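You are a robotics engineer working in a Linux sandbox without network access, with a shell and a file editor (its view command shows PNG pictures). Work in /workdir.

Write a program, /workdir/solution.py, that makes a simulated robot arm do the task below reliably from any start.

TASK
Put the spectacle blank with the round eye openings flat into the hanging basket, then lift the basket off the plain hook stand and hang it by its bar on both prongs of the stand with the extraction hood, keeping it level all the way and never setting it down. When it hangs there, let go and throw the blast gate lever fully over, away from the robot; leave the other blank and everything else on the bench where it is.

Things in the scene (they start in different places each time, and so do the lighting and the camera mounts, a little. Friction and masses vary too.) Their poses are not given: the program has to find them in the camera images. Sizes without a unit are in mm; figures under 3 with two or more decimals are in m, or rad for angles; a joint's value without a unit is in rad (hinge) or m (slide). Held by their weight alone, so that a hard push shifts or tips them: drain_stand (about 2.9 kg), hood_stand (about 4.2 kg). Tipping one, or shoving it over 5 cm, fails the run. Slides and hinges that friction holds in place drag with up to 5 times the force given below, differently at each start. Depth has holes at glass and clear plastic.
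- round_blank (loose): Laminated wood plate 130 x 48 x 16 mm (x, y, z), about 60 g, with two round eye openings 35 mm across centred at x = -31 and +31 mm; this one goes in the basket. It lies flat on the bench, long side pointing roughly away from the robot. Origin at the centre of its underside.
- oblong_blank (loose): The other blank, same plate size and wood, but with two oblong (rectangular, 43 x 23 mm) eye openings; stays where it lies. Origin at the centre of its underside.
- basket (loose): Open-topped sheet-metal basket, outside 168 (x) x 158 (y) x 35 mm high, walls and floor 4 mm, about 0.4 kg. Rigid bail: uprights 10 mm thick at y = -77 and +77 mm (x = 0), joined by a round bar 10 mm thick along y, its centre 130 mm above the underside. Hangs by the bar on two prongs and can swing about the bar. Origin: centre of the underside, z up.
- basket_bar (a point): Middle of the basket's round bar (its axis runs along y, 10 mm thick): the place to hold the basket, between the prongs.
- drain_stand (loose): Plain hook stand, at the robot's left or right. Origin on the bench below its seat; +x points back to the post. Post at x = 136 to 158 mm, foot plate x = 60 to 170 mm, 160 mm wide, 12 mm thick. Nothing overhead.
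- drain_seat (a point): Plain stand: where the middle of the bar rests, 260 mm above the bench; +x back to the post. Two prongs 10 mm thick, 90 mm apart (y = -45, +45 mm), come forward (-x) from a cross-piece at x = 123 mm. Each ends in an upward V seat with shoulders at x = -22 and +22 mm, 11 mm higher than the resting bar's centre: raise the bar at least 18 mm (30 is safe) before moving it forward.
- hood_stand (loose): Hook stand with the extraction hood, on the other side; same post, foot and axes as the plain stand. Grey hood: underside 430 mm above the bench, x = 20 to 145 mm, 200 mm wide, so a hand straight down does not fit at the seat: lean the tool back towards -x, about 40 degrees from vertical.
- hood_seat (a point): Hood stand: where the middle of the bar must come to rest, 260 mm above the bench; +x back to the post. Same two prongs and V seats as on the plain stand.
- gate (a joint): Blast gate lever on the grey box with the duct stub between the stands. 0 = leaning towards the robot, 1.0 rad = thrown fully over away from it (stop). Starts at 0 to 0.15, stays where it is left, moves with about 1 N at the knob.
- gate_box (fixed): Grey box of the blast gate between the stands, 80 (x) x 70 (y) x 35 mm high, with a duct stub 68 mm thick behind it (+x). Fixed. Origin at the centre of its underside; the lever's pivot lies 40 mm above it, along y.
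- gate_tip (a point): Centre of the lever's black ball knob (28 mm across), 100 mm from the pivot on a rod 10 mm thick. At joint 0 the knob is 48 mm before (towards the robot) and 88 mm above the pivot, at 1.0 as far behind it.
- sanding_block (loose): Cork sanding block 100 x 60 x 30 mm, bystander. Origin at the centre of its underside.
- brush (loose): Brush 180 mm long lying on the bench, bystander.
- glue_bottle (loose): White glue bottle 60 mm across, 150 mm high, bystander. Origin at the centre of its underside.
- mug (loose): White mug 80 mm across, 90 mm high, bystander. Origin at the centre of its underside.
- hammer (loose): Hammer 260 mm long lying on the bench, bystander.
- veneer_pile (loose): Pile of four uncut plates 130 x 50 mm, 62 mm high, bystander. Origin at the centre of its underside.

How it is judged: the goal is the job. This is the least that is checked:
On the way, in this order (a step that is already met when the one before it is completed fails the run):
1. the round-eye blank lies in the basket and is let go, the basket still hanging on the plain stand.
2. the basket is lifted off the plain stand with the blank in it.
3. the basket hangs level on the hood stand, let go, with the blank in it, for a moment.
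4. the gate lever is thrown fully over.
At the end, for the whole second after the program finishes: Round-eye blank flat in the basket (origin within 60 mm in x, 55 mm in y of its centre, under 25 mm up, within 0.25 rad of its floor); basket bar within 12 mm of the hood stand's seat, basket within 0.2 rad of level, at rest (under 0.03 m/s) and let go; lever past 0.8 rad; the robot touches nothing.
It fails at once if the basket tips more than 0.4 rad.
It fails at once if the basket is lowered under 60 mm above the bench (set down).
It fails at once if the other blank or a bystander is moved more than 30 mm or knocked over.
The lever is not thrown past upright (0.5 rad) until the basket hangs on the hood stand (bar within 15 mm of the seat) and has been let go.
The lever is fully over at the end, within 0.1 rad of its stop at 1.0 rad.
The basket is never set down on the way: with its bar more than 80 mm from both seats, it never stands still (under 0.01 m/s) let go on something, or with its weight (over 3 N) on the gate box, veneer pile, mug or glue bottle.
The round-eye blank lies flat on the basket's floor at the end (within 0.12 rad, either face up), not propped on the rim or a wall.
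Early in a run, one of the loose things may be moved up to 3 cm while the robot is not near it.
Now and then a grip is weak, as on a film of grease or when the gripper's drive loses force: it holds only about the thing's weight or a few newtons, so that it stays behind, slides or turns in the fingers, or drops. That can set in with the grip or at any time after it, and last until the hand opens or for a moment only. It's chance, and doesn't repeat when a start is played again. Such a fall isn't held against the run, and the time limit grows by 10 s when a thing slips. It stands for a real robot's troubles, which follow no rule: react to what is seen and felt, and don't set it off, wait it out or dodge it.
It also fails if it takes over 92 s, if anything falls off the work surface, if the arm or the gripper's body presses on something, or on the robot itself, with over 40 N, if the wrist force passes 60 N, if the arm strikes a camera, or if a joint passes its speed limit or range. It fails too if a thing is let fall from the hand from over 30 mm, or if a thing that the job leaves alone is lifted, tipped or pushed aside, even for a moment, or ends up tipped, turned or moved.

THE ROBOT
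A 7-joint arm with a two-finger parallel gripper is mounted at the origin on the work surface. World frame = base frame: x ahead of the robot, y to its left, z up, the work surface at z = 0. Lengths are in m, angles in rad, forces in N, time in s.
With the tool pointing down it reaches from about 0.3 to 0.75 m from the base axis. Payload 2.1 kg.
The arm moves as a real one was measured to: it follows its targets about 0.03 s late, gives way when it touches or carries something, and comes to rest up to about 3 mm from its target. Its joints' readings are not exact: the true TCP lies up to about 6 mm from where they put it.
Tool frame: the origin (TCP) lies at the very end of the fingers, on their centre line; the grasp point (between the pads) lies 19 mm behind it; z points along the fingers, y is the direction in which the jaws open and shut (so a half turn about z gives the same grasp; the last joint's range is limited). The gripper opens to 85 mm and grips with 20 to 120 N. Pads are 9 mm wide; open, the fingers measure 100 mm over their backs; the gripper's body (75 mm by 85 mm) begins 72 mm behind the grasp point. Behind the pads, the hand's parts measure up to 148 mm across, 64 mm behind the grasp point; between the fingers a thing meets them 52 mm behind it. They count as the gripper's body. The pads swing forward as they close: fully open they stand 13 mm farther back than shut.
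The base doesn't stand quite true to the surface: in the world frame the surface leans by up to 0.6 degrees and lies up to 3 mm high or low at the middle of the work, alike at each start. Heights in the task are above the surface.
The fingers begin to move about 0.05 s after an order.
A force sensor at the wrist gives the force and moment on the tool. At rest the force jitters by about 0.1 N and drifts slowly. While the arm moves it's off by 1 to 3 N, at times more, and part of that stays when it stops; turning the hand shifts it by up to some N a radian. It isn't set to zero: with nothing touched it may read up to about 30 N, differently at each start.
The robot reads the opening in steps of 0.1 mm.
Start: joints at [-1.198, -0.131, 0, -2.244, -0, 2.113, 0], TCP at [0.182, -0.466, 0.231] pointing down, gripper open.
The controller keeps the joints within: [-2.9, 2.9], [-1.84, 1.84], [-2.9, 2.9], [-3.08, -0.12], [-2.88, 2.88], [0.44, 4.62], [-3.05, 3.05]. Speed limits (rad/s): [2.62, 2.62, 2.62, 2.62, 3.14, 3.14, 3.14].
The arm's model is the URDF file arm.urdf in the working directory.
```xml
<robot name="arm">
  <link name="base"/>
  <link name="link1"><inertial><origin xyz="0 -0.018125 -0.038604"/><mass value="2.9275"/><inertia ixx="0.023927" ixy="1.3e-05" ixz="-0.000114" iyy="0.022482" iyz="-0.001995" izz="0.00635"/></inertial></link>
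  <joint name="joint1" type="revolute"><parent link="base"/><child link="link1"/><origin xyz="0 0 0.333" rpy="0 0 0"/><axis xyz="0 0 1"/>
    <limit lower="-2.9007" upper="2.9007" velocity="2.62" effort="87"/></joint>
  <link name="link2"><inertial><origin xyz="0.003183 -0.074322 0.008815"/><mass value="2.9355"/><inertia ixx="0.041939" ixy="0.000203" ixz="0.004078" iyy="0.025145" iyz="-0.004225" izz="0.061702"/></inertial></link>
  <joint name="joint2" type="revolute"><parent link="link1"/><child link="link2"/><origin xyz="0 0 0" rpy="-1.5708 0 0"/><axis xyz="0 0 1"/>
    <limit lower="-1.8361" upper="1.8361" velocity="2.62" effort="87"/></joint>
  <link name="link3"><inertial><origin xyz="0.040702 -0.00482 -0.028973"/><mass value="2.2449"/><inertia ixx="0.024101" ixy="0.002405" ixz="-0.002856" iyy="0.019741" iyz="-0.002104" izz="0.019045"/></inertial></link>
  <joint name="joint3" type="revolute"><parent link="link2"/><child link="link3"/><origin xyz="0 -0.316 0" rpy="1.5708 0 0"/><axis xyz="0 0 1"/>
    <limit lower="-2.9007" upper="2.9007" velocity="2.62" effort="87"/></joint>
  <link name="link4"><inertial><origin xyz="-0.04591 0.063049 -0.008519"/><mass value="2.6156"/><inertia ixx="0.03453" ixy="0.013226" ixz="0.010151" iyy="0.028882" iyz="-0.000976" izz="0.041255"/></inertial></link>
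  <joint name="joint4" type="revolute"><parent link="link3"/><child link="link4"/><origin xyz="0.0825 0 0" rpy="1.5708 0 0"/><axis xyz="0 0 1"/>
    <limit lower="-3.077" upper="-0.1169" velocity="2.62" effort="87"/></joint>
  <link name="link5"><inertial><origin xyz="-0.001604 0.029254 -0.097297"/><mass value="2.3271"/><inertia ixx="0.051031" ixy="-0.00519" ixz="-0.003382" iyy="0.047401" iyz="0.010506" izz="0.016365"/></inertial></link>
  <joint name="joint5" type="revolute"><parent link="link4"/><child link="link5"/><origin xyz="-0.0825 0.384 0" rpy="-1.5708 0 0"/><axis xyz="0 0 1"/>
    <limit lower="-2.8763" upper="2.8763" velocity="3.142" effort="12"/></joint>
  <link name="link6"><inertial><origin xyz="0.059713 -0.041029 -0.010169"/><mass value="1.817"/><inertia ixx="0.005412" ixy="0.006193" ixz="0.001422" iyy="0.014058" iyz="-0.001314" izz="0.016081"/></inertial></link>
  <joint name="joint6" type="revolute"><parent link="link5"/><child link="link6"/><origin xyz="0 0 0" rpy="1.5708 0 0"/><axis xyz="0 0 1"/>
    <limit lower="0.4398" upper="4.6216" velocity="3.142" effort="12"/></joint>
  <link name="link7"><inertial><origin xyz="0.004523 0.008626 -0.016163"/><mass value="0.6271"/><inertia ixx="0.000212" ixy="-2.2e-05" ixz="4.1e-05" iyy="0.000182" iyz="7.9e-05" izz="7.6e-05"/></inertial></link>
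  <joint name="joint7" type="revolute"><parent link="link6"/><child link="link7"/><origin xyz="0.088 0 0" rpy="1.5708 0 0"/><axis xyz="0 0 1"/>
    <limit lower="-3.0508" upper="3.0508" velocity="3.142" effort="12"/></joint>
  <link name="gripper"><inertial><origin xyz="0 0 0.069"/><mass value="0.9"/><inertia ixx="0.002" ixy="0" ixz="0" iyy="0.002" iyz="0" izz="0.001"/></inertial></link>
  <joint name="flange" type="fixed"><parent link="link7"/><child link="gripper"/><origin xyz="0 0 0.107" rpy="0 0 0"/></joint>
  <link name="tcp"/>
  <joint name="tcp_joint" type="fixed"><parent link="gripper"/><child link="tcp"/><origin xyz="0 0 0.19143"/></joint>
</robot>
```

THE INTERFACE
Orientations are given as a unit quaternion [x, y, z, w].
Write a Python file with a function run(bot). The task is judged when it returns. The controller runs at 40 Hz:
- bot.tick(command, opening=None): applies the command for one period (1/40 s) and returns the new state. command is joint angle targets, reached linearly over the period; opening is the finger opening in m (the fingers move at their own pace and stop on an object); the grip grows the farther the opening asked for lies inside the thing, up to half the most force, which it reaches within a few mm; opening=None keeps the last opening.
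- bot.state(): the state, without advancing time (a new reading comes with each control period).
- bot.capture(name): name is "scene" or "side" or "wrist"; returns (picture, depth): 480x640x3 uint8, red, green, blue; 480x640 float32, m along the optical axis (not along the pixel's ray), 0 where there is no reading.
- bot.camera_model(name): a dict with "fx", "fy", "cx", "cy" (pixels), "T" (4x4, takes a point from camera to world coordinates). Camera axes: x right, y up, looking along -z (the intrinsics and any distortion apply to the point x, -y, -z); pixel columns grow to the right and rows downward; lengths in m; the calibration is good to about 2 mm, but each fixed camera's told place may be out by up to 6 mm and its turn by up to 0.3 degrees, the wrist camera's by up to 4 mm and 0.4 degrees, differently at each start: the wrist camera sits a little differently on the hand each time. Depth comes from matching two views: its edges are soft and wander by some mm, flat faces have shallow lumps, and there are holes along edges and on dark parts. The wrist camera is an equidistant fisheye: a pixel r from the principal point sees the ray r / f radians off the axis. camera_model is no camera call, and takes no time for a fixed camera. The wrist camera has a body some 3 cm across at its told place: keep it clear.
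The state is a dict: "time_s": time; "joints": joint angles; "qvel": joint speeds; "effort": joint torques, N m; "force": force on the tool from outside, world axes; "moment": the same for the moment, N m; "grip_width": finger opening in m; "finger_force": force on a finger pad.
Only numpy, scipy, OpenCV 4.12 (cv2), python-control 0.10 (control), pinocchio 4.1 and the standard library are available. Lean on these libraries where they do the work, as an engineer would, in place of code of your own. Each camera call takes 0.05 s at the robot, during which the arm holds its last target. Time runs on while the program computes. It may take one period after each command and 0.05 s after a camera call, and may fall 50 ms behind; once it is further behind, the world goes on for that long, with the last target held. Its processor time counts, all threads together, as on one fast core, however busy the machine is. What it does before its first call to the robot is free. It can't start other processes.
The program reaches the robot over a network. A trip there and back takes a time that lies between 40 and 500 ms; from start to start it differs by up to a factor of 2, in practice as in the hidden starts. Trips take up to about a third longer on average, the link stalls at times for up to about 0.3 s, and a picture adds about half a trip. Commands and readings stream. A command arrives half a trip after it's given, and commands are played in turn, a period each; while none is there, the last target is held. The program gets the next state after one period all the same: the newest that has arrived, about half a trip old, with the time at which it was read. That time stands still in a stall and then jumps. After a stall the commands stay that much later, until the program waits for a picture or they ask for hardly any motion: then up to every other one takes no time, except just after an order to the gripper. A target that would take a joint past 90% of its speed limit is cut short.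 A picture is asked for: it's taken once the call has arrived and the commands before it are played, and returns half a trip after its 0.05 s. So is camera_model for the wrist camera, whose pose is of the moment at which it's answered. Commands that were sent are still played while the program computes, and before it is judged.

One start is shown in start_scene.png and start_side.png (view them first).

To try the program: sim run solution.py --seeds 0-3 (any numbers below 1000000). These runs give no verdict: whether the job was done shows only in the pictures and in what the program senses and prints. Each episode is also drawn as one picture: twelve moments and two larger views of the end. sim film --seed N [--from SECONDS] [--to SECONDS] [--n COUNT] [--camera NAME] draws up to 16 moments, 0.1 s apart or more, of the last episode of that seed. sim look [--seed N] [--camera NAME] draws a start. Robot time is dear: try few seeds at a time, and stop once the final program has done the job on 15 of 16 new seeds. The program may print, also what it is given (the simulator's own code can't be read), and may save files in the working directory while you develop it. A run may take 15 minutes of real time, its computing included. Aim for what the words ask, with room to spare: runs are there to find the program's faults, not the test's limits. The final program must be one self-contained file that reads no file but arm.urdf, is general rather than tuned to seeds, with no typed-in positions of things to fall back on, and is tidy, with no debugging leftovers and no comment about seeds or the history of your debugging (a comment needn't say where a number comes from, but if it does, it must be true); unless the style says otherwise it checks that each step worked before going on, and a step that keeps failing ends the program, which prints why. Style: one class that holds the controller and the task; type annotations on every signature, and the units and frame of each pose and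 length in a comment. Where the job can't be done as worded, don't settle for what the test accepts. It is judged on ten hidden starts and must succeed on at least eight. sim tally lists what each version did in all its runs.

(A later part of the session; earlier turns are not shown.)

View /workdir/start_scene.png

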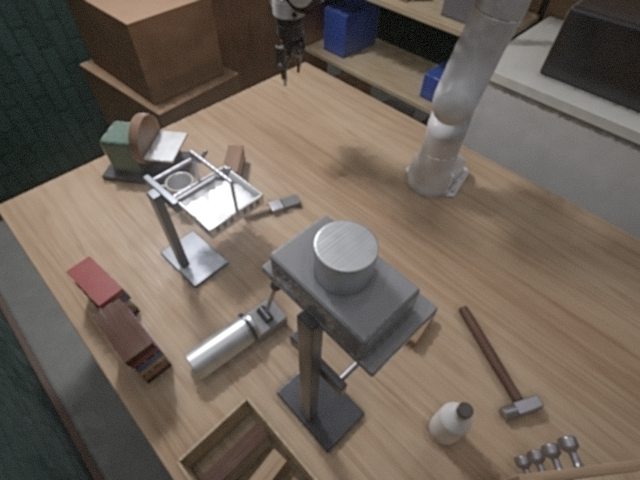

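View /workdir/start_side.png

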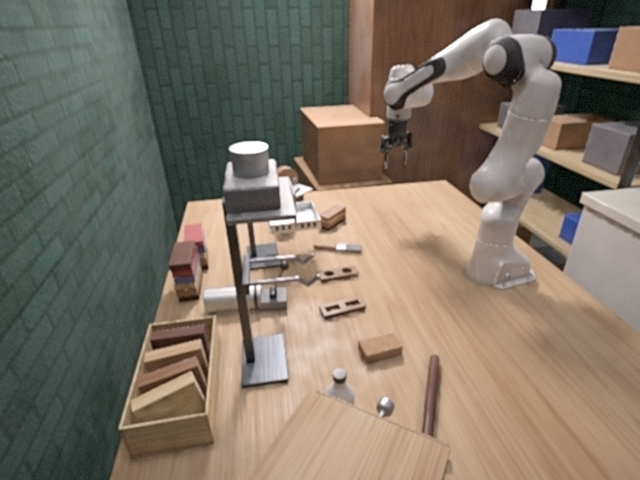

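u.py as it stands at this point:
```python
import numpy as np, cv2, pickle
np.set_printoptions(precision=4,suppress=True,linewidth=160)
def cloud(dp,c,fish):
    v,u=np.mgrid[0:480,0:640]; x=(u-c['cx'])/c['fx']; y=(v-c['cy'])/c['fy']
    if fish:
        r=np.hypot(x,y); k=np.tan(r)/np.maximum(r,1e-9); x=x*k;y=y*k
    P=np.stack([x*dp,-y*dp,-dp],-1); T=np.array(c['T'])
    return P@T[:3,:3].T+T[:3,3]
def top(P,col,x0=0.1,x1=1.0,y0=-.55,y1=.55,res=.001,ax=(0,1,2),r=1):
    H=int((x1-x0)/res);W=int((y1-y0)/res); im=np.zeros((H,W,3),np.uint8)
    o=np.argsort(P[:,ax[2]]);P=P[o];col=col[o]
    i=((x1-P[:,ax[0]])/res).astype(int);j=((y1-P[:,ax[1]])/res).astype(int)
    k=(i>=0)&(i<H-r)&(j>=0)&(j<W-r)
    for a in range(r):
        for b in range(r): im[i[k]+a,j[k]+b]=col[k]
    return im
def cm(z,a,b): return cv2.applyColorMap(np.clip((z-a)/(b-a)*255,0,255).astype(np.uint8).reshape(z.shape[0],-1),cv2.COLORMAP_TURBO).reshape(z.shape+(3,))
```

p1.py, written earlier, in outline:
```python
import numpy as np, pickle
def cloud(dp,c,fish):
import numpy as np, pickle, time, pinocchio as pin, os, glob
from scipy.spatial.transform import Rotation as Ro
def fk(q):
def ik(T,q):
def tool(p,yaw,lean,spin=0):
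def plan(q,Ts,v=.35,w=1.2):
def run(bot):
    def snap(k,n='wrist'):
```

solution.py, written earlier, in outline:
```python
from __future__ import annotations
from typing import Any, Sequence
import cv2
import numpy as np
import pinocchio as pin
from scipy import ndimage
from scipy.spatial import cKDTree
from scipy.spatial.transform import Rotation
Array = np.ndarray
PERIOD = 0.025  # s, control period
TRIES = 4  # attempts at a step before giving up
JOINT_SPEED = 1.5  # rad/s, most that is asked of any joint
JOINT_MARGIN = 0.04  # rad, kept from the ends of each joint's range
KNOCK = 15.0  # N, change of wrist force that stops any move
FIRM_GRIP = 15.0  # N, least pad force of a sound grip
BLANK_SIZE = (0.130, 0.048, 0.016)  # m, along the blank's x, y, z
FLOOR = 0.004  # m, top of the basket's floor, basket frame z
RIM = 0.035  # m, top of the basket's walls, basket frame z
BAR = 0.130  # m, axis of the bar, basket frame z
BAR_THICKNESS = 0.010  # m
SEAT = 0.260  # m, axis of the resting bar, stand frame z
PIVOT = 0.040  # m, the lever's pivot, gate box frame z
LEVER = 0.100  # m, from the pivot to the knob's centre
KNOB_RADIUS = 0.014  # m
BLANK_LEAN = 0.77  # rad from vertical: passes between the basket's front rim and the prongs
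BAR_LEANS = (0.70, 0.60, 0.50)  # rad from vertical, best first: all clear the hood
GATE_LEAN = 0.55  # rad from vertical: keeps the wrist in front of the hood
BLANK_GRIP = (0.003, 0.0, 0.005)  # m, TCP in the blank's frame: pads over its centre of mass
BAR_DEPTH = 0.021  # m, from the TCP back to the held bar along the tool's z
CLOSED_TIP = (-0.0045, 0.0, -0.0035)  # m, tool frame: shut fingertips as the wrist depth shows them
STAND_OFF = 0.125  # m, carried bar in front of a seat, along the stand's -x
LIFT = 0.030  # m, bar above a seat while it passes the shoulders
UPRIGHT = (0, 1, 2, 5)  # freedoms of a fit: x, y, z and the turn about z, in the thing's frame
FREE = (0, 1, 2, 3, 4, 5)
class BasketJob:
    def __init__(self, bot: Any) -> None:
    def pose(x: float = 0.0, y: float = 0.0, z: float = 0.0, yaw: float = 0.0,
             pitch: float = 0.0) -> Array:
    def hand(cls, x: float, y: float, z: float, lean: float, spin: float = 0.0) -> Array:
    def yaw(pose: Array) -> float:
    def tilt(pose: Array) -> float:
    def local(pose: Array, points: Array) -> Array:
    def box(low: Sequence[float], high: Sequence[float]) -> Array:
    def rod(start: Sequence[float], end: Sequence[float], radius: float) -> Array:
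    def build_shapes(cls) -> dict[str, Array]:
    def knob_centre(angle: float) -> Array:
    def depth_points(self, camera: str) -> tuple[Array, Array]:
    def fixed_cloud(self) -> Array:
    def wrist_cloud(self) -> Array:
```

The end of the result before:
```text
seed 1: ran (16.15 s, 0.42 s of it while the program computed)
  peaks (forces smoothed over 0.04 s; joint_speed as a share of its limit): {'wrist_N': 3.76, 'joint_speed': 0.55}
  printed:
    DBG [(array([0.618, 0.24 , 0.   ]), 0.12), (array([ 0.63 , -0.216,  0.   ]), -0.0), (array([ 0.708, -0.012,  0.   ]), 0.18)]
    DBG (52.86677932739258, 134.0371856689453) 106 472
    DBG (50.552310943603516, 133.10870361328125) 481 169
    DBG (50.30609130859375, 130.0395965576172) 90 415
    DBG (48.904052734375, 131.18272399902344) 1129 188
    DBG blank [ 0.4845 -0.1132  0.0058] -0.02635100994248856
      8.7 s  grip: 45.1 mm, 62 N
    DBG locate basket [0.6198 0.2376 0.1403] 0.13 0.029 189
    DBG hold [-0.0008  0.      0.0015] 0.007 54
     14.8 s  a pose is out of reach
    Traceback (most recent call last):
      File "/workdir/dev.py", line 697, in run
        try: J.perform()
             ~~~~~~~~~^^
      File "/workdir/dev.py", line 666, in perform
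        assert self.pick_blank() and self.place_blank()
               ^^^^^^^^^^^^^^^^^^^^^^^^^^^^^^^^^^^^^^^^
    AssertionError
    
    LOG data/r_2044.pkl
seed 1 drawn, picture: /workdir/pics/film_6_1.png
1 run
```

```bash
cd /workdir; cat > pl.py <<'E'
from u import *
import sys
from p1 import fk
S,C,M,mount=pickle.load(open(sys.argv[1],'rb'));a,b,n=float(sys.argv[2]),float(sys.argv[3]),int(sys.argv[4])
f0=S[0][2]['force']
for q,o,s in S[::n]:
    if a<=s['time_s']<=b: print('%.2f'%s['time_s'],fk(q)[:3,3],(1000*(fk(s['joints'])-fk(q))[:3,3]).round(1),(s['force']-f0).round(1),'w %.1f f %.0f'%(s['grip_width']*1000,s['finger_force']),q.round(2) if len(sys.argv)>5 else '')
E
python3 pl.py data/r_2044.pkl 0 20 10 q
```

View /workdir/pics/film_6_1.png

```text
0.60 [ 0.1818 -0.4648  0.2307] [-0. -0.  0.] [0. 0. 0.] w 85.4 f 0 [-1.2  -0.13  0.   -2.25 -0.    2.11 -0.  ]
0.85 [ 0.1894 -0.4483  0.2318] [ -6.6 -14.2  -2. ] [-1.  -1.6 -0.2] w 60.7 f 0 [-1.18 -0.17  0.01 -2.28  0.    2.11 -0.02]
1.10 [ 0.2237 -0.3694  0.2355] [-11.5 -34.5  -1.7] [-0.9 -0.9 -0.3] w 23.3 f 0 [-1.09 -0.34  0.06 -2.45  0.02  2.1  -0.1 ]
1.35 [ 0.2616 -0.2787  0.2388] [-12.4 -31.1  -0.9] [-0.5 -0.1  0.2] w 0.0 f 0 [-0.94 -0.51  0.11 -2.58  0.06  2.07 -0.15]
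1.60 [ 0.2994 -0.1883  0.2422] [-16.7 -41.1  -1. ] [-0.5  1.3 -0.2] w 0.0 f 0 [-0.74 -0.62  0.17 -2.65  0.11  2.03 -0.17]
1.85 [ 0.3371 -0.0981  0.2458] [-17.8 -44.9  -2.3] [1.5 1.8 1.8] w 0.0 f 0 [-0.53 -0.64  0.22 -2.65  0.15  2.01 -0.16]
2.10 [ 0.3786 -0.0158  0.246 ] [-25.9 -38.7   1.1] [-0.2  0.3 -0.3] w 0.0 f 0 [-0.33 -0.56  0.26 -2.59  0.16  2.05 -0.14]
2.35 [0.452 0.008 0.22 ] [-43.9   0.3  19.9] [-0.1  3.1  1.6] w 0.0 f 0 [-0.23 -0.39  0.24 -2.57  0.13  2.33 -0.1 ]
2.60 [0.4973 0.0095 0.2007] [-13.6  -1.9   2.6] [ 1.   0.5 -1.2] w 0.0 f 0 [-0.2  -0.27  0.22 -2.56  0.1   2.53 -0.08]
2.85 [0.499  0.0096 0.2   ] [ 0.6  0.2 -1.1] [0.3 0.6 0.4] w 0.0 f 0 [-0.2  -0.27  0.22 -2.56  0.1   2.54 -0.07]
3.43 [0.4989 0.0092 0.1995] [-0.1  0.4  0.3] [-0.2  0.7  0.1] w 2.5 f 0 [-0.2  -0.27  0.22 -2.56  0.1   2.54 -0.08]
3.68 [ 0.4944 -0.0035  0.1816] [ 2.7  7.4 11.6] [0.8 1.5 0.5] w 39.7 f 0 [-0.19 -0.27  0.19 -2.63  0.11  2.66 -0.11]
3.93 [ 0.4862 -0.0244  0.1523] [1.2 5.4 9.5] [-0.7  0.6 -1.2] w 74.7 f 0 [-0.15 -0.24  0.12 -2.74  0.15  2.86 -0.18]
4.18 [ 0.4789 -0.0432  0.1251] [1.2 5.3 9.4] [0.  0.4 0.2] w 74.9 f 0 [-0.03 -0.19 -0.03 -2.83  0.27  3.06 -0.32]
4.43 [ 0.4736 -0.0568  0.1082] [-0.   2.8  3.6] [-0.2  0.1 -0.3] w 74.9 f 0 [ 0.28 -0.14 -0.32 -2.86  0.47  3.2  -0.51]
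4.68 [ 0.4711 -0.0635  0.1004] [0.3 2.7 2.8] [0.1 0.6 0. ] w 74.9 f 0 [ 0.63 -0.13 -0.68 -2.87  0.55  3.27 -0.61]
4.93 [ 0.4688 -0.0698  0.0926] [0.7 2.2 2.8] [-0.   0.7  0.1] w 74.9 f 0 [ 0.96 -0.15 -1.04 -2.88  0.47  3.33 -0.58]
5.18 [ 0.4661 -0.0763  0.0832] [0.4 1.8 3.5] [0.  0.7 0.6] w 74.9 f 0 [ 1.24 -0.16 -1.38 -2.91  0.31  3.41 -0.49]
5.43 [ 0.4636 -0.0842  0.0727] [0.6 2.9 4.2] [ 0.2  0.4 -0. ] w 74.9 f 0 [ 1.52 -0.21 -1.71 -2.93  0.24  3.51 -0.48]
5.68 [ 0.46   -0.0906  0.0626] [0.5 2.  1.7] [-0.2  0.6 -0.5] w 74.9 f 0 [ 1.66 -0.27 -1.88 -2.93  0.25  3.59 -0.54]
5.93 [ 0.4598 -0.0909  0.0621] [-0.3  1.3 -0.9] [0.  0.8 0.1] w 74.9 f 0 [ 1.66 -0.27 -1.88 -2.93  0.25  3.59 -0.54]
6.32 [ 0.4615 -0.0915  0.0617] [-1.8  1.7 -0.3] [-0.3  0.8 -0. ] w 68.1 f 0 [ 1.68 -0.29 -1.91 -2.93  0.26  3.61 -0.56]
6.57 [ 0.4733 -0.1     0.0515] [-3.7  6.   8.9] [0.3 1.5 1.2] w 68.0 f 0 [ 1.79 -0.5  -2.06 -2.9   0.26  3.82 -0.71]
6.81 [ 0.4848 -0.1106  0.0366] [-4.9  3.8  4.1] [-0.   1.  -0.7] w 68.0 f 0 [ 1.8  -0.74 -2.16 -2.86  0.18  4.02 -0.86]
7.07 [ 0.4874 -0.1133  0.0329] [-0.7  0.5 -2.9] [ 0.   0.2 -0.8] w 68.0 f 0 [ 1.8  -0.8  -2.18 -2.85  0.16  4.06 -0.9 ]
7.32 [ 0.4874 -0.1133  0.0329] [ 0.3 -0.5 -1. ] [-0.1  0.4  0.3] w 68.0 f 0 [ 1.8  -0.8  -2.18 -2.85  0.16  4.06 -0.9 ]
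7.57 [ 0.4874 -0.1133  0.0301] [ 0.3 -0.5  1.9] [-0.4  0.5  0.3] w 68.0 f 0 [ 1.8  -0.82 -2.19 -2.84  0.16  4.07 -0.91]
7.82 [ 0.4874 -0.1133  0.0205] [-0.6  0.9  3.2] [-0.4  0.5  0.8] w 68.0 f 0 [ 1.8  -0.87 -2.2  -2.83  0.16  4.09 -0.95]
8.07 [ 0.4874 -0.1133  0.0113] [-0.4  0.7  2.9] [-0.4  1.1  0.4] w 68.0 f 0 [ 1.8  -0.92 -2.21 -2.81  0.16  4.11 -0.99]
8.32 [ 0.4874 -0.1133  0.0109] [-0.3  0.4 -1.4] [-0.2  0.6  0.2] w 68.0 f 0 [ 1.8  -0.93 -2.21 -2.81  0.16  4.11 -1.  ]
8.57 [ 0.4874 -0.1133  0.0109] [ 0.2  0.2 -0.5] [-0.4  0.2  0.6] w 45.1 f 62 [ 1.8  -0.93 -2.21 -2.81  0.16  4.11 -1.  ]
8.82 [ 0.4874 -0.1133  0.0112] [ 0.2  0.3 -0.8] [-0.2  0.5 -0.3] w 45.1 f 62 [ 1.8  -0.93 -2.21 -2.81  0.16  4.11 -1.  ]
9.07 [ 0.4884 -0.1109  0.0299] [  1.1  -1.8 -13.8] [ 0.   0.3 -2.1] w 45.1 f 62 [ 1.75 -0.89 -2.11 -2.84  0.24  4.08 -1.03]
9.32 [ 0.4902 -0.0889  0.0488] [ -0.2 -11.2  -4.2] [-0.3 -0.1  0. ] w 45.1 f 62 [ 1.74 -0.83 -1.96 -2.85  0.44  4.03 -1.06]
9.57 [ 0.4929 -0.0598  0.058 ] [-1.6 -8.6 -4.7] [ 0.1  0.9 -0.4] w 45.1 f 62 [ 1.8  -0.76 -1.86 -2.82  0.65  3.98 -1.08]
9.82 [ 0.4955 -0.0309  0.0671] [-1.5 -9.5 -4.4] [ 0.5  0.3 -0.1] w 45.1 f 62 [ 1.87 -0.67 -1.77 -2.78  0.85  3.89 -1.1 ]
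10.07 [ 0.4977 -0.0033  0.077 ] [-1.4 -8.4 -5.5] [ 0.6  0.6 -0.8] w 45.1 f 62 [ 1.94 -0.55 -1.72 -2.72  1.08  3.77 -1.16]
10.32 [0.4964 0.0075 0.0979] [ 1.2  0.3 -9.6] [ 0.9  0.8 -0.8] w 45.1 f 62 [ 1.89 -0.38 -1.61 -2.65  1.36  3.61 -1.31]
10.57 [0.4943 0.0091 0.1183] [-0.1 -0.5 -9. ] [-0.1  0.2 -1.4] w 45.1 f 62 [ 1.8  -0.36 -1.49 -2.58  1.64  3.6  -1.58]
10.82 [0.4895 0.0101 0.1466] [  2.    1.7 -12.5] [-0.4  1.7 -0.9] w 45.1 f 62 [ 1.75 -0.55 -1.39 -2.5   1.77  3.81 -1.8 ]
11.07 [0.4836 0.0105 0.188 ] [  3.   -0.8 -19.2] [-0.5  0.5 -1.1] w 45.1 f 62 [ 1.76 -0.77 -1.3  -2.42  1.83  4.06 -1.93]
11.32 [0.4791 0.0092 0.2098] [ 0.9 -0.7 -1.7] [0.2 1.2 1.3] w 45.1 f 62 [ 1.78 -0.86 -1.25 -2.37  1.85  4.19 -1.97]
11.57 [0.479  0.0092 0.21  ] [ 0.1 -0.2 -0.8] [ 0.2  0.8 -0.8] w 45.1 f 62 [ 1.78 -0.87 -1.25 -2.37  1.85  4.19 -1.97]
11.82 [0.4786 0.0127 0.2109] [ 0.5 -3.4 -1.6] [ 0.3  0.4 -0.8] w 45.1 f 62 [ 1.79 -0.87 -1.25 -2.38  1.84  4.2  -1.96]
12.07 [0.474  0.0531 0.2219] [  3.9 -22.2  -6. ] [ 1.1 -1.  -1.1] w 45.1 f 62 [ 1.87 -0.93 -1.2  -2.45  1.73  4.27 -1.79]
12.32 [0.4675 0.1115 0.2388] [  1.6 -18.   -6.3] [-0.1  0.5 -1.2] w 45.1 f 62 [ 2.03 -0.97 -1.17 -2.51  1.61  4.37 -1.58]
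12.57 [0.4607 0.1701 0.2555] [  2.1 -19.8  -5.6] [0.3 0.6 0.1] w 45.1 f 62 [ 2.21 -0.96 -1.18 -2.53  1.5   4.46 -1.41]
12.82 [0.455  0.2149 0.2684] [-1.2 -8.5 -4.2] [ 0.1  1.5 -0.6] w 45.1 f 62 [ 2.37 -0.95 -1.22 -2.51  1.43  4.53 -1.31]
13.07 [0.4542 0.2202 0.27  ] [-2.3  1.4 -1.3] [-0.   0.8 -0.5] w 45.1 f 62 [ 2.38 -0.95 -1.23 -2.51  1.43  4.53 -1.3 ]
13.52 [0.4542 0.2203 0.2699] [-0.6 -0.9 -1.4] [-0.1  0.8 -0.3] w 45.1 f 62 [ 2.38 -0.95 -1.23 -2.51  1.43  4.53 -1.3 ]
13.77 [0.4659 0.2209 0.2554] [-8.8 -1.1 10.9] [-0.5  0.6  0.6] w 45.1 f 62 [ 2.41 -0.97 -1.29 -2.51  1.36  4.53 -1.29]
14.02 [0.4953 0.2229 0.2174] [-11.9  -2.   11.7] [ 0.1  0.1 -1.3] w 45.1 f 62 [ 2.47 -1.04 -1.44 -2.49  1.2   4.54 -1.28]
14.27 [0.5308 0.2271 0.194 ] [-16.5  -2.2   1.2] [-1.   0.2 -1.3] w 45.1 f 62 [ 2.52 -1.14 -1.53 -2.4   1.08  4.55 -1.34]
14.52 [0.5508 0.2291 0.191 ] [-1.1 -1.3 -1.8] [ 1.2  1.  -0.5] w 45.1 f 62 [ 2.54 -1.19 -1.54 -2.33  1.06  4.56 -1.41]
14.77 [0.551  0.2292 0.191 ] [-0.4  0.4 -1.9] [-0.2  0.9 -0.6] w 45.1 f 62 [ 2.54 -1.19 -1.54 -2.33  1.06  4.56 -1.41]
```

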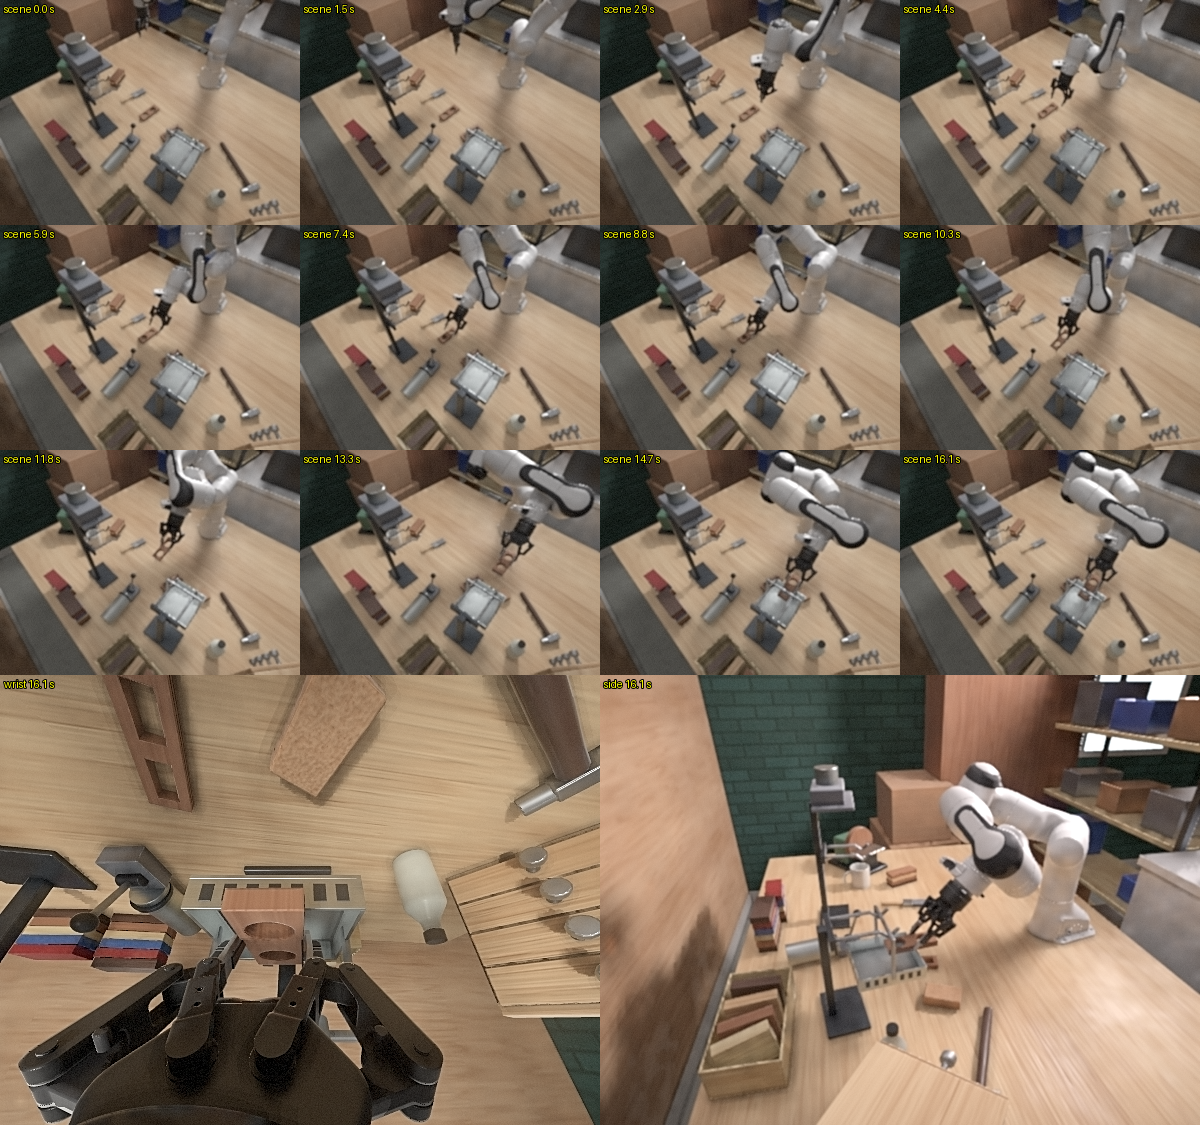

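```bash
cd /workdir; cat > t2.py <<'E'
from u import *
from solution import *
class Fake:
    def state(s): return {'joints':np.array([-1.198,-.131,0,-2.244,0,2.113,0])}
J=BasketJob(Fake());rng=np.random.default_rng(0)
lo,hi=J.model.lowerPositionLimit,J.model.upperPositionLimit
def man(T):
    R=[]
    for i in range(400):
        q=J.solve(T,np.array([0,0,0,-2.5,0,3,0])+rng.normal(size=7)*[1,.5,1,.2,1,.6,1],0)
        if abs(J.tool_pose(q)-T).max()<1e-3 and (q>lo).all() and (q<hi).all():
            j=pin.computeFrameJacobian(J.model,J.data,q,J.tcp_id,pin.LOCAL_WORLD_ALIGNED);j[3:]*=.22
            R.append(np.r_[q,np.linalg.svd(j)[1][-1]])
    R=np.array(R);R=R[abs(R[:,2])<1.7];R=R[np.argsort(R[:,2])]
    last=[]
    for r in R:
        if all(np.linalg.norm(r-l)>.6 for l in last): last.append(r);print('  ',r.round(3))
for n,T in [('blank',J.pose(.485,-.11,0,.1)@J.hand(0,0,.005,.77)),('look',J.pose(.485,-.11,0,.1)@J.hand(-.035,0,.06,.55)),('basket',J.pose(.62,.24,0,-.12)@J.hand(0,0,.14,.77)),('basket+',J.pose(.62,.24,0,.12)@J.hand(0,0,.14,.77)),('front',J.pose(.62,.24,0,-.12)@J.hand(-.165,0,.27,.77)),('bar',J.pose(.62,.24,0,-.12)@J.hand(0.013,0,.245,.7,np.pi/2)),('gate',J.pose(.66,.03,0,-.2)@J.hand(0,0,.13,.55))]:
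    print(n);man(T)
E
OMP_NUM_THREADS=1 python3 t2.py
```

```text
blank
   [ 0.479  1.034 -0.938 -2.636 -0.676  4.504  0.643  0.081]
   [ 0.724  0.409 -0.931 -2.641  2.463  2.446 -2.539  0.077]
   [ 0.137  0.743 -0.632 -2.692 -0.673  4.291  0.3    0.074]
   [ 0.306  0.286 -0.561 -2.613  2.493  2.555 -2.716  0.068]
   [-0.234  0.614 -0.282 -2.731 -0.607  4.154  0.04   0.069]
   [-0.636  0.584  0.109 -2.765 -0.494  4.052 -0.216  0.065]
   [-0.729  0.275  0.4   -2.566  2.594  2.704 -3.036  0.057]
   [-1.078  0.663  0.555 -2.799 -0.281  3.967 -0.568  0.067]
   [-1.405  0.861  0.908 -2.813  0.035  3.936 -1.009  0.079]
   [-1.826  0.985  1.088 -2.518 -2.79   2.822  1.539  0.079]
   [-1.687  1.381  1.234 -2.754  0.538  4.084 -1.795  0.069]
look
   [ 1.364 -0.384 -1.696 -2.908  0.344  3.472 -0.892  0.049]
   [ 1.384 -0.505 -1.616 -2.855  0.783  3.519 -1.292  0.05 ]
   [ 1.377  0.263 -1.526 -2.695  1.924  2.765 -2.018  0.046]
   [ 0.955  0.048 -1.116 -2.656  1.974  2.955 -2.181  0.034]
   [ 0.418  0.339 -1.05  -2.739 -1.197  3.801  0.63   0.039]
   [ 0.49   0.028 -0.652 -2.65   1.987  2.977 -2.208  0.032]
   [ 0.01   0.197 -0.64  -2.777 -1.11   3.659  0.463  0.028]
   [-0.408  0.154 -0.216 -2.804 -1.02   3.595  0.342  0.024]
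   [-0.023  0.024 -0.141 -2.647  1.994  2.989 -2.223  0.03 ]
   [-0.862  0.146  0.252 -2.831 -0.903  3.548  0.21   0.023]
   [-0.564  0.027  0.399 -2.643  2.003  3.    -2.239  0.028]
   [-1.268  0.167  0.683 -2.863 -0.736  3.51   0.04   0.023]
   [-1.11   0.045  0.942 -2.635  2.021  3.023 -2.272  0.024]
   [-1.668  0.25   1.176 -2.911 -0.296  3.47  -0.354  0.033]
   [-1.53   0.266  1.28  -2.502  2.509  3.203 -2.947  0.039]
   [-1.772  0.349  1.401 -2.917  0.187  3.466 -0.759  0.045]
   [-1.741  0.585  1.542 -2.818  0.962  3.569 -1.479  0.043]
   [-1.75  -0.318  1.604 -2.702  1.922  2.718 -1.988  0.051]
basket
   [ 1.56   1.447 -1.675 -1.988 -1.442  4.032  2.728  0.053]
   [ 2.263 -1.483 -1.545 -2.299 -2.259  1.621  1.575  0.115]
   [ 1.551  1.    -1.439 -1.975 -1.802  3.646  2.775  0.033]
   [ 1.538  0.562 -1.191 -2.323 -0.728  3.218  1.446  0.054]
   [ 1.754  0.889 -1.169 -2.215  1.39   3.006 -0.274  0.035]
   [ 1.594  0.602 -1.133 -2.38  -0.023  3.246  0.847  0.085]
   [ 1.417  0.469 -1.096 -2.248 -1.171  3.13   1.8    0.03 ]
   [ 1.61   0.64  -1.047 -2.339  0.611  3.228  0.308  0.057]
   [ 1.084  0.315 -0.728 -2.209 -1.441  2.96   1.95   0.034]
   [ 1.238  0.602 -0.661 -1.852  2.449  3.483 -1.651  0.038]
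   [ 1.033  0.519 -0.363 -1.946  1.97   3.568 -1.231  0.024]
   [ 0.689  0.253 -0.305 -2.204 -1.536  2.85   1.97   0.043]
   [ 0.222  0.246  0.189 -2.204 -1.605  2.75   1.97   0.051]
   [ 0.506  0.494  0.241 -1.993  1.637  3.782 -1.055  0.035]
   [ 0.046  0.635  0.775 -1.989  1.448  4.025 -1.07   0.053]
   [-0.213  0.898  1.131 -1.964  1.269  4.292 -1.161  0.071]
basket+
   [ 1.525  1.223 -1.557 -2.155 -1.205  3.996  2.116  0.053]
   [ 1.439  0.622 -1.239 -2.306 -1.016  3.514  1.504  0.035]
   [ 1.376  0.488 -1.065 -2.408 -0.49   3.444  0.936  0.055]
   [ 1.581  0.647 -1.028 -2.152  1.941  3.072 -1.2    0.028]
   [ 1.29   0.42  -0.872 -2.438 -0.006  3.432  0.47   0.052]
   [ 1.122  0.435 -0.827 -1.99  -2.479  3.266  2.859  0.034]
   [ 1.344  0.513 -0.787 -2.058  2.195  3.224 -1.591  0.025]
   [ 0.949  0.34  -0.68  -2.102 -2.056  3.175  2.33   0.019]
   [ 1.15   0.377 -0.637 -2.414  0.436  3.441  0.044  0.036]
   [ 0.893  0.35  -0.297 -2.341  0.875  3.481 -0.411  0.022]
   [ 0.534  0.265 -0.243 -2.157 -1.934  3.057  2.108  0.026]
   [ 0.541  0.354  0.102 -2.271  1.125  3.563 -0.726  0.021]
   [ 0.082  0.258  0.231 -2.183 -1.907  2.96   2.006  0.034]
   [ 0.151  0.414  0.531 -2.221  1.223  3.687 -0.927  0.029]
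   [-0.403  0.328  0.745 -2.208 -1.908  2.831  1.906  0.045]
   [-0.404  0.852  1.223 -2.133  1.164  4.12  -1.276  0.062]
   [-1.62  -1.332  1.539 -2.14  -1.177  4.083  2.177  0.059]
front
   [ 1.833  0.056 -0.861 -2.209  2.146  3.917 -1.341  0.043]
   [ 1.4   -0.481 -0.643 -2.583 -1.31   2.274  1.744  0.091]
   [ 1.31   0.037 -0.325 -2.215  2.111  3.938 -1.313  0.052]
   [ 0.726 -0.383 -0.041 -2.61  -1.088  2.522  1.633  0.075]
   [ 0.731  0.036  0.263 -2.219  2.087  3.954 -1.296  0.057]
   [ 0.295 -0.418  0.362 -2.636 -0.896  2.654  1.513  0.066]
   [-0.076 -0.536  0.734 -2.677 -0.535  2.785  1.262  0.069]
   [ 0.24   0.046  0.762 -2.223  2.063  3.971 -1.278  0.058]
   [-0.255 -0.659  0.958 -2.702 -0.108  2.838  0.956  0.085]
   [-0.401 -0.828  1.169 -2.684  0.452  2.802  0.554  0.091]
   [-0.538 -1.116  1.306 -2.624  0.982  2.603  0.189  0.082]
   [-0.691 -1.645  1.308 -2.576  1.399  2.138 -0.017  0.101]
   [-0.428  0.254  1.508 -2.254  1.865  4.146 -1.154  0.036]
   [-0.823 -0.277  1.674 -2.151  2.491  3.776 -1.637  0.037]
bar
   [ 1.893  0.952 -1.536 -2.173  1.124  2.629  1.47   0.074]
   [ 1.845  0.467 -1.431 -2.268  0.178  2.917  2.1    0.094]
   [ 1.043  0.086 -0.648 -2.205 -0.873  2.77   2.851  0.049]
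   [ 0.993  0.47  -0.522 -1.566  2.795  3.776 -0.641  0.051]
   [ 0.64   0.418 -0.023 -1.609  2.415  3.839 -0.359  0.049]
   [ 0.391  0.071  0.015 -2.195 -0.953  2.733  2.9    0.054]
   [ 0.322  0.435  0.393 -1.646  2.169  3.92  -0.196  0.053]
   [-0.085  0.083  0.5   -2.188 -1.006  2.704  2.931  0.056]
   [ 0.     0.532  0.826 -1.681  1.918  4.053 -0.063  0.058]
   [-0.787  0.225  1.25  -2.164 -1.201  2.569  3.029  0.063]
   [-1.251 -1.119  1.548 -2.156  1.288  2.491  1.401  0.079]
   [-1.256 -0.762  1.664 -2.206  0.87   2.772  1.614  0.076]
gate
   [ 1.873 -1.228 -1.609 -2.193 -1.846  2.014  1.269  0.105]
   [ 1.022  1.176 -1.51  -1.839 -1.587  4.111  2.43   0.058]
   [ 1.446  1.074 -1.405 -2.177  1.569  2.454 -0.63   0.077]
   [ 0.903  0.784 -1.174 -1.794 -2.036  3.775  2.597  0.05 ]
   [ 1.219  0.572 -1.062 -2.219  1.09   2.903 -0.464  0.05 ]
   [ 1.021  0.417 -0.864 -2.276  0.689  3.035 -0.187  0.045]
   [ 0.67   0.594 -0.77  -1.703 -2.606  3.632  3.032  0.061]
   [ 0.826  0.332 -0.715 -2.317  0.233  3.086  0.166  0.042]
   [ 0.615  0.284 -0.563 -2.319 -0.198  3.088  0.505  0.035]
   [ 0.316  0.254 -0.308 -2.289 -0.577  3.054  0.801  0.031]
   [-0.05   0.249  0.044 -2.254 -0.851  2.996  1.005  0.033]
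   [ 0.15   0.492  0.05  -1.698  2.649  3.627 -2.369  0.046]
   [-0.099  0.509  0.395 -1.748  2.304  3.684 -2.088  0.043]
   [-0.453  0.284  0.452 -2.222 -1.07   2.913  1.151  0.039]
   [-0.826  0.385  0.852 -2.195 -1.273  2.784  1.26   0.051]
   [-0.471  0.648  0.898 -1.818  1.876  3.862 -1.808  0.048]
```

```bash
cd /workdir; cat > t3.py <<'E'
from u import *
from solution import *
import sys
class Fake:
    def state(s): return {'joints':np.array([-1.198,-.131,0,-2.244,0,2.113,0])}
J=BasketJob(Fake())
lo,hi=J.model.lowerPositionLimit+.12,J.model.upperPositionLimit-.12
W=np.array([60,60,60,1,1,1.])
def solve(T,q,w):
    for i in range(12):
        C=J.tool_pose(q);e=W*np.r_[T[:3,3]-C[:3,3],pin.log3(T[:3,:3]@C[:3,:3].T)]
        j=W[:,None]*pin.computeFrameJacobian(J.model,J.data,q,J.tcp_id,pin.LOCAL_WORLD_ALIGNED)
        over=q-np.clip(q,lo,hi);k=10.*(over!=0)
        d=np.linalg.solve(j.T@j+np.diag(w+k+1e-3),j.T@e-w*q-k*over);q=q+d
        if abs(d).max()<5e-4:break
    return q
def rad(p,l,s=0): p=p[:3,3];return J.pose(*p,np.arctan2(p[1],p[0]))@J.hand(0,0,0,l,s)
P=J.pose;H=J.hand
def scen(rng,BL):
    s=rng.choice([-1,1]);U=rng.uniform
    D=P(U(.59,.67),s*U(.21,.28),0,U(-.16,.16));Hd=P(U(.59,.67),-s*U(.21,.28),0,U(-.16,.16));G=P(U(.63,.69),U(-.04,.04),0,U(-.25,.25))
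    B=P(U(.47,.56),rng.choice([-1,1])*U(.04,.12),0,U(-.32,.32));m=(D+Hd)/2;hub=P(m[0,3],m[1,3],0,np.arctan2(m[1,3],m[0,3]))@P(-.125)
    h=np.pi/2
    return [('via',hub@H(-.12,0,.25,0)),('home',hub@H(0,0,.2,.25)),('look',rad(B@P(-.035,0,.06),.55)),('low',rad(B@P(0,0,.035),.77)),('yaw',B@H(0,0,.028,.77)),('GRIP',B@H(0,0,.005,.77)),('up',B@H(0,0,.028,.77)),('low2',rad(B@P(0,0,.035),.77)),('hubl',hub@H(0,0,.08,.55)),('hubh',hub@H(-.02,0,.21,.4)),
     ('front',D@H(-.165,0,.27,.77)),('f2',D@H(-.11,0,.185,.77)),('IN',D@H(0,0,.181,.77)),('DOWN',D@H(0,0,.139,.77)),('out',D@H(-.098,0,.24,.77)),('barv',D@H(-.085,0,.33,BL,h)),('BAR',D@H(.012,0,.245,BL,h)),('lift',D@H(.012,0,.275,BL,h)),('o',D@H(-.113,0,.285,BL,h)),('hf',Hd@H(-.113,0,.285,BL,h)),('hin',Hd@H(.012,0,.275,BL,h)),('HANG',Hd@H(.012,0,.245,BL,h)),('hv',Hd@H(-.085,0,.33,BL,h)),('hub3',hub@H(0,0,.27,.45,h/2)),('gv',rad(G@P(-.07,0,.19),.55)),('g0',rad(G@P(-.07,0,.11),.55)),('G1',rad(G@P(.045,0,.11),.55))]
def test(w3,w5,BL,n=40):
    w=np.array([0,0,w3,0,w5,0,0]);rng=np.random.default_rng(1);R={}
    for i in range(n):
        q=J.q.copy();A=J.tool_pose(q)
        for name,B in scen(rng,BL):
            A=J.tool_pose(q);sh=B[:3,3]-A[:3,3];tu=pin.log3(A[:3,:3].T@B[:3,:3]);L=max(np.linalg.norm(sh),.22*np.linalg.norm(tu));c=int(L/.005)+1;pl=0;ms=0
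            for s in np.arange(1,c+1)/c:
                T=A.copy();T[:3,3]+=s*sh;T[:3,:3]=A[:3,:3]@pin.exp3(s*tu);q2=solve(T,q,w);d=abs(q2-q).max();pl+=d;ms=max(ms,d);q=q2
            C=J.tool_pose(q);R.setdefault(name,[]).append([np.linalg.norm(pin.log3(C[:3,:3].T@B[:3,:3])),1000*np.linalg.norm(C[:3,3]-B[:3,3]),pl,ms,*abs(q)])
    print('w',w3,w5,BL)
    for k,v in R.items(): print('  %6s'%k,np.max(v,0).round(3),np.median(v,0)[[0,2]].round(3))
if __name__=='__main__':
    test(*map(float,sys.argv[1:]))
E
export OMP_NUM_THREADS=1; python3 t3.py .001 .003 .6 > o1 & python3 t3.py .003 .001 .6 >o2 & python3 t3.py .0005 .01 .6 > o3; wait; cat o1 o2 o3
```

```text
w 0.001 0.003 0.6
     via [0.    0.    1.289 0.015 0.042 0.573 0.001 2.599 0.    2.061 0.   ] [0.    1.237]
    home [0.    0.    0.517 0.02  0.042 0.3   0.    2.593 0.    2.544 0.   ] [0.    0.501]
    look [0.084 0.089 2.774 0.652 0.546 0.198 0.486 2.967 0.413 3.585 0.247] [0.    1.007]
     low [0.    0.    1.713 0.346 0.224 0.49  0.001 2.919 0.    4.144 0.001] [0.    0.488]
     yaw [0.002 0.001 1.367 0.095 1.541 0.735 0.937 2.905 0.321 4.152 0.929] [0.001 0.386]
    GRIP [0.002 0.001 0.106 0.022 1.473 0.808 0.863 2.861 0.293 4.213 0.984] [0.001 0.093]
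      up [0.002 0.001 0.106 0.022 1.541 0.736 0.937 2.905 0.319 4.152 0.929] [0.001 0.093]
    low2 [0.    0.    1.365 0.094 0.225 0.49  0.001 2.919 0.    4.144 0.   ] [0.    0.386]
    hubl [0.    0.    0.707 0.048 0.042 0.137 0.001 2.891 0.    3.476 0.   ] [0.    0.597]
    hubh [0.    0.    0.753 0.029 0.042 0.461 0.    2.784 0.    2.743 0.   ] [0.    0.719]
   front [0.002 0.002 1.243 0.024 0.509 0.688 1.162 2.908 0.141 3.129 1.065] [0.001 0.902]
      f2 [0.003 0.006 1.017 0.071 1.109 0.613 1.68  2.812 0.108 3.421 1.058] [0.001 0.681]
      IN [0.008 0.005 0.984 0.048 2.008 0.612 2.333 2.483 0.219 3.357 0.866] [0.003 0.672]
    DOWN [0.008 0.003 0.179 0.028 2.071 0.672 2.364 2.473 0.356 3.466 0.94 ] [0.003 0.134]
     out [0.003 0.004 1.51  0.074 0.956 0.566 1.508 2.755 0.122 3.246 0.98 ] [0.002 1.029]
    barv [0.003 0.001 2.461 0.714 0.323 0.396 0.62  2.473 0.551 2.698 2.676] [0.002 1.603]
     BAR [0.005 0.002 1.039 0.064 1.093 0.281 0.669 2.271 0.685 2.875 2.616] [0.004 0.915]
    lift [0.004 0.001 0.218 0.047 0.935 0.217 0.516 2.248 0.627 2.802 2.619] [0.004 0.162]
       o [0.004 0.002 1.127 0.082 0.289 0.438 0.818 2.618 0.617 2.819 2.767] [0.002 0.898]
      hf [0.004 0.002 2.236 0.096 0.279 0.469 0.845 2.672 0.6   2.811 2.515] [0.002 1.452]
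     hin [0.004 0.001 1.181 0.13  0.916 0.197 0.49  2.306 0.596 2.819 2.506] [0.004 0.926]
    HANG [0.006 0.002 0.223 0.044 1.082 0.263 0.672 2.329 0.674 2.886 2.549] [0.004 0.176]
      hv [0.003 0.001 1.034 0.063 0.285 0.434 0.571 2.525 0.544 2.691 2.51 ] [0.002 0.936]
    hub3 [0.    0.    1.724 0.042 0.041 0.521 0.    2.689 0.    2.646 0.786] [0.    0.724]
      gv [0.    0.    0.786 0.029 0.082 0.142 0.001 2.645 0.    3.053 0.   ] [0.    0.786]
      g0 [0.    0.    0.245 0.015 0.082 0.202 0.    2.664 0.    3.297 0.   ] [0.    0.226]
      G1 [0.    0.    0.412 0.019 0.062 0.449 0.    2.289 0.    3.158 0.   ] [0.    0.397]
w 0.003 0.001 0.6
     via [0.    0.    1.29  0.015 0.042 0.573 0.    2.599 0.    2.061 0.   ] [0.    1.237]
    home [0.    0.    0.517 0.02  0.042 0.3   0.    2.593 0.    2.544 0.   ] [0.    0.501]
    look [0.085 0.081 1.477 0.182 0.243 0.198 0.141 2.966 0.416 3.585 0.247] [0.    1.041]
     low [0.    0.    1.115 0.196 0.224 0.49  0.    2.919 0.    4.144 0.   ] [0.    0.488]
     yaw [0.003 0.001 0.841 0.046 0.71  0.531 0.084 2.903 0.841 4.156 0.161] [0.001 0.28 ]
    GRIP [0.002 0.001 0.106 0.022 0.701 0.61  0.082 2.859 0.788 4.217 0.225] [0.001 0.092]
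      up [0.003 0.001 0.106 0.022 0.711 0.531 0.084 2.903 0.841 4.156 0.162] [0.001 0.092]
    low2 [0.    0.    0.841 0.052 0.224 0.49  0.    2.919 0.    4.144 0.   ] [0.   0.28]
    hubl [0.    0.    0.707 0.048 0.042 0.137 0.    2.891 0.    3.476 0.   ] [0.    0.597]
    hubh [0.    0.    0.753 0.029 0.042 0.461 0.    2.784 0.    2.743 0.   ] [0.    0.719]
   front [0.004 0.002 1.677 0.044 0.665 0.606 0.359 2.887 1.058 3.105 1.676] [0.003 1.384]
      f2 [0.009 0.015 1.187 0.118 1.135 0.436 1.472 2.802 1.688 3.414 1.929] [0.005 0.588]
      IN [0.013 0.011 2.276 1.285 1.858 1.716 1.915 2.438 1.575 4.494 2.436] [0.006 0.306]
    DOWN [0.008 0.003 1.831 1.533 1.817 1.716 1.369 2.257 1.821 4.417 2.408] [0.006 0.213]
     out [0.006 0.003 0.595 0.048 1.608 1.634 1.192 2.585 1.304 4.502 2.357] [0.003 0.453]
    barv [ 1.829 61.732 20.599  7.768  3.329  1.243  3.272  2.428  3.152  4.502  3.104] [0.001 1.198]
     BAR [  2.466 770.886  66.086  22.814   2.713   4.374   3.052   3.054   4.307   4.668   2.723] [0.002 0.35 ]
    lift [  1.546   1.066 310.482  76.176   2.563   1.397   1.277   2.223   2.766   4.502   3.049] [0.001 0.066]
       o [1.748 1.976 0.63  0.105 2.609 1.355 1.174 2.564 2.765 4.502 3.046] [0.001 0.348]
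      hf [  1.371  66.102 248.523  52.629   3.47    2.133   3.445   4.488   3.062   4.625   3.031] [0.001 1.963]
     hin [  2.691 898.883 102.029  27.536  20.956   1.875   3.123   4.73   30.037   5.395   2.783] [0.001 0.352]
    HANG [ 0.08   0.066 58.478 32.839  2.787  1.483  1.616  2.329  1.505  4.502  2.593] [0.002 0.065]
      hv [0.013 0.006 0.407 0.025 2.748 1.288 1.589 2.52  1.786 4.502 2.585] [0.001 0.353]
    hub3 [0.005 0.002 1.8   0.041 1.978 1.094 1.243 2.689 1.787 4.502 1.305] [0.   0.63]
      gv [0.004 0.001 0.823 0.03  2.191 1.352 1.388 2.645 1.394 4.502 2.074] [0.    0.785]
      g0 [0.004 0.002 0.245 0.016 2.188 1.516 1.493 2.664 1.184 4.502 2.029] [0.    0.223]
      G1 [0.006 0.004 0.629 0.035 2.486 1.643 1.442 2.289 1.149 4.502 2.403] [0.    0.399]
w 0.0005 0.01 0.6
     via [0.    0.    1.29  0.015 0.042 0.573 0.    2.599 0.    2.061 0.   ] [0.    1.237]
    home [0.    0.    0.517 0.02  0.042 0.3   0.    2.593 0.    2.544 0.   ] [0.    0.501]
    look [0.066 0.104 2.697 0.676 1.768 0.256 1.705 2.969 0.649 3.639 0.591] [0.    1.035]
     low [0.006 0.002 0.958 0.167 2.294 0.621 2.389 2.908 0.254 4.19  0.486] [0.    0.488]
     yaw [0.008 0.003 1.47  0.102 2.449 0.802 2.47  2.897 0.341 4.24  1.119] [0.001 0.641]
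    GRIP [0.007 0.003 0.245 0.074 2.281 0.884 2.341 2.857 0.366 4.36  1.181] [0.001 0.093]
      up [0.008 0.003 0.241 0.064 2.448 0.802 2.469 2.897 0.342 4.24  1.12 ] [0.001 0.093]
    low2 [0.006 0.002 1.469 0.102 2.293 0.621 2.389 2.908 0.255 4.19  0.487] [0.    0.641]
    hubl [0.016 0.008 0.743 0.054 2.52  0.137 2.495 2.891 0.193 3.476 0.191] [0.    0.597]
    hubh [0.    0.    2.945 1.658 0.042 0.461 0.    2.784 0.    2.743 0.   ] [0.   0.72]
   front [0.001 0.001 1.199 0.023 0.535 0.72  1.199 2.909 0.021 3.13  0.981] [0.001 0.895]
      f2 [0.002 0.003 1.004 0.069 1.108 0.626 1.686 2.812 0.018 3.423 1.013] [0.001 0.654]
      IN [0.004 0.003 1.018 0.049 2.03  0.61  2.384 2.486 0.039 3.357 0.872] [0.001 0.67 ]
    DOWN [0.004 0.002 0.199 0.026 2.14  0.674 2.491 2.481 0.067 3.459 0.924] [0.002 0.133]
     out [0.002 0.002 1.596 0.075 0.958 0.588 1.516 2.756 0.018 3.247 0.929] [0.001 1.026]
    barv [0.001 0.001 1.746 0.028 0.793 0.461 1.268 2.474 0.05  2.703 2.327] [0.001 1.461]
     BAR [0.004 0.004 1.812 0.16  1.927 0.426 2.271 2.299 0.11  2.901 2.243] [0.002 1.162]
    lift [0.003 0.005 0.276 0.049 1.78  0.404 2.117 2.268 0.108 2.826 2.227] [0.001 0.128]
       o [0.001 0.001 1.663 0.137 0.731 0.492 1.261 2.62  0.039 2.824 2.39 ] [0.001 1.031]
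      hf [0.001 0.001 2.261 0.029 0.692 0.504 1.231 2.673 0.042 2.815 2.276] [0.001 1.621]
     hin [0.003 0.004 1.565 0.11  1.831 0.397 2.205 2.317 0.11  2.841 2.117] [0.001 1.03 ]
    HANG [0.004 0.005 0.421 0.067 1.941 0.42  2.322 2.348 0.106 2.919 2.131] [0.001 0.128]
      hv [0.001 0.001 1.673 0.125 0.75  0.472 1.232 2.526 0.055 2.697 2.222] [0.001 1.121]
    hub3 [0.    0.    1.479 0.037 0.042 0.521 0.    2.689 0.    2.646 0.786] [0.    1.104]
      gv [0.    0.    0.786 0.027 0.083 0.142 0.002 2.645 0.    3.053 0.   ] [0.    0.786]
      g0 [0.    0.    0.245 0.015 0.082 0.202 0.    2.664 0.    3.297 0.   ] [0.    0.226]
      G1 [0.    0.    0.412 0.019 0.062 0.449 0.    2.289 0.    3.158 0.   ] [0.    0.397]
```

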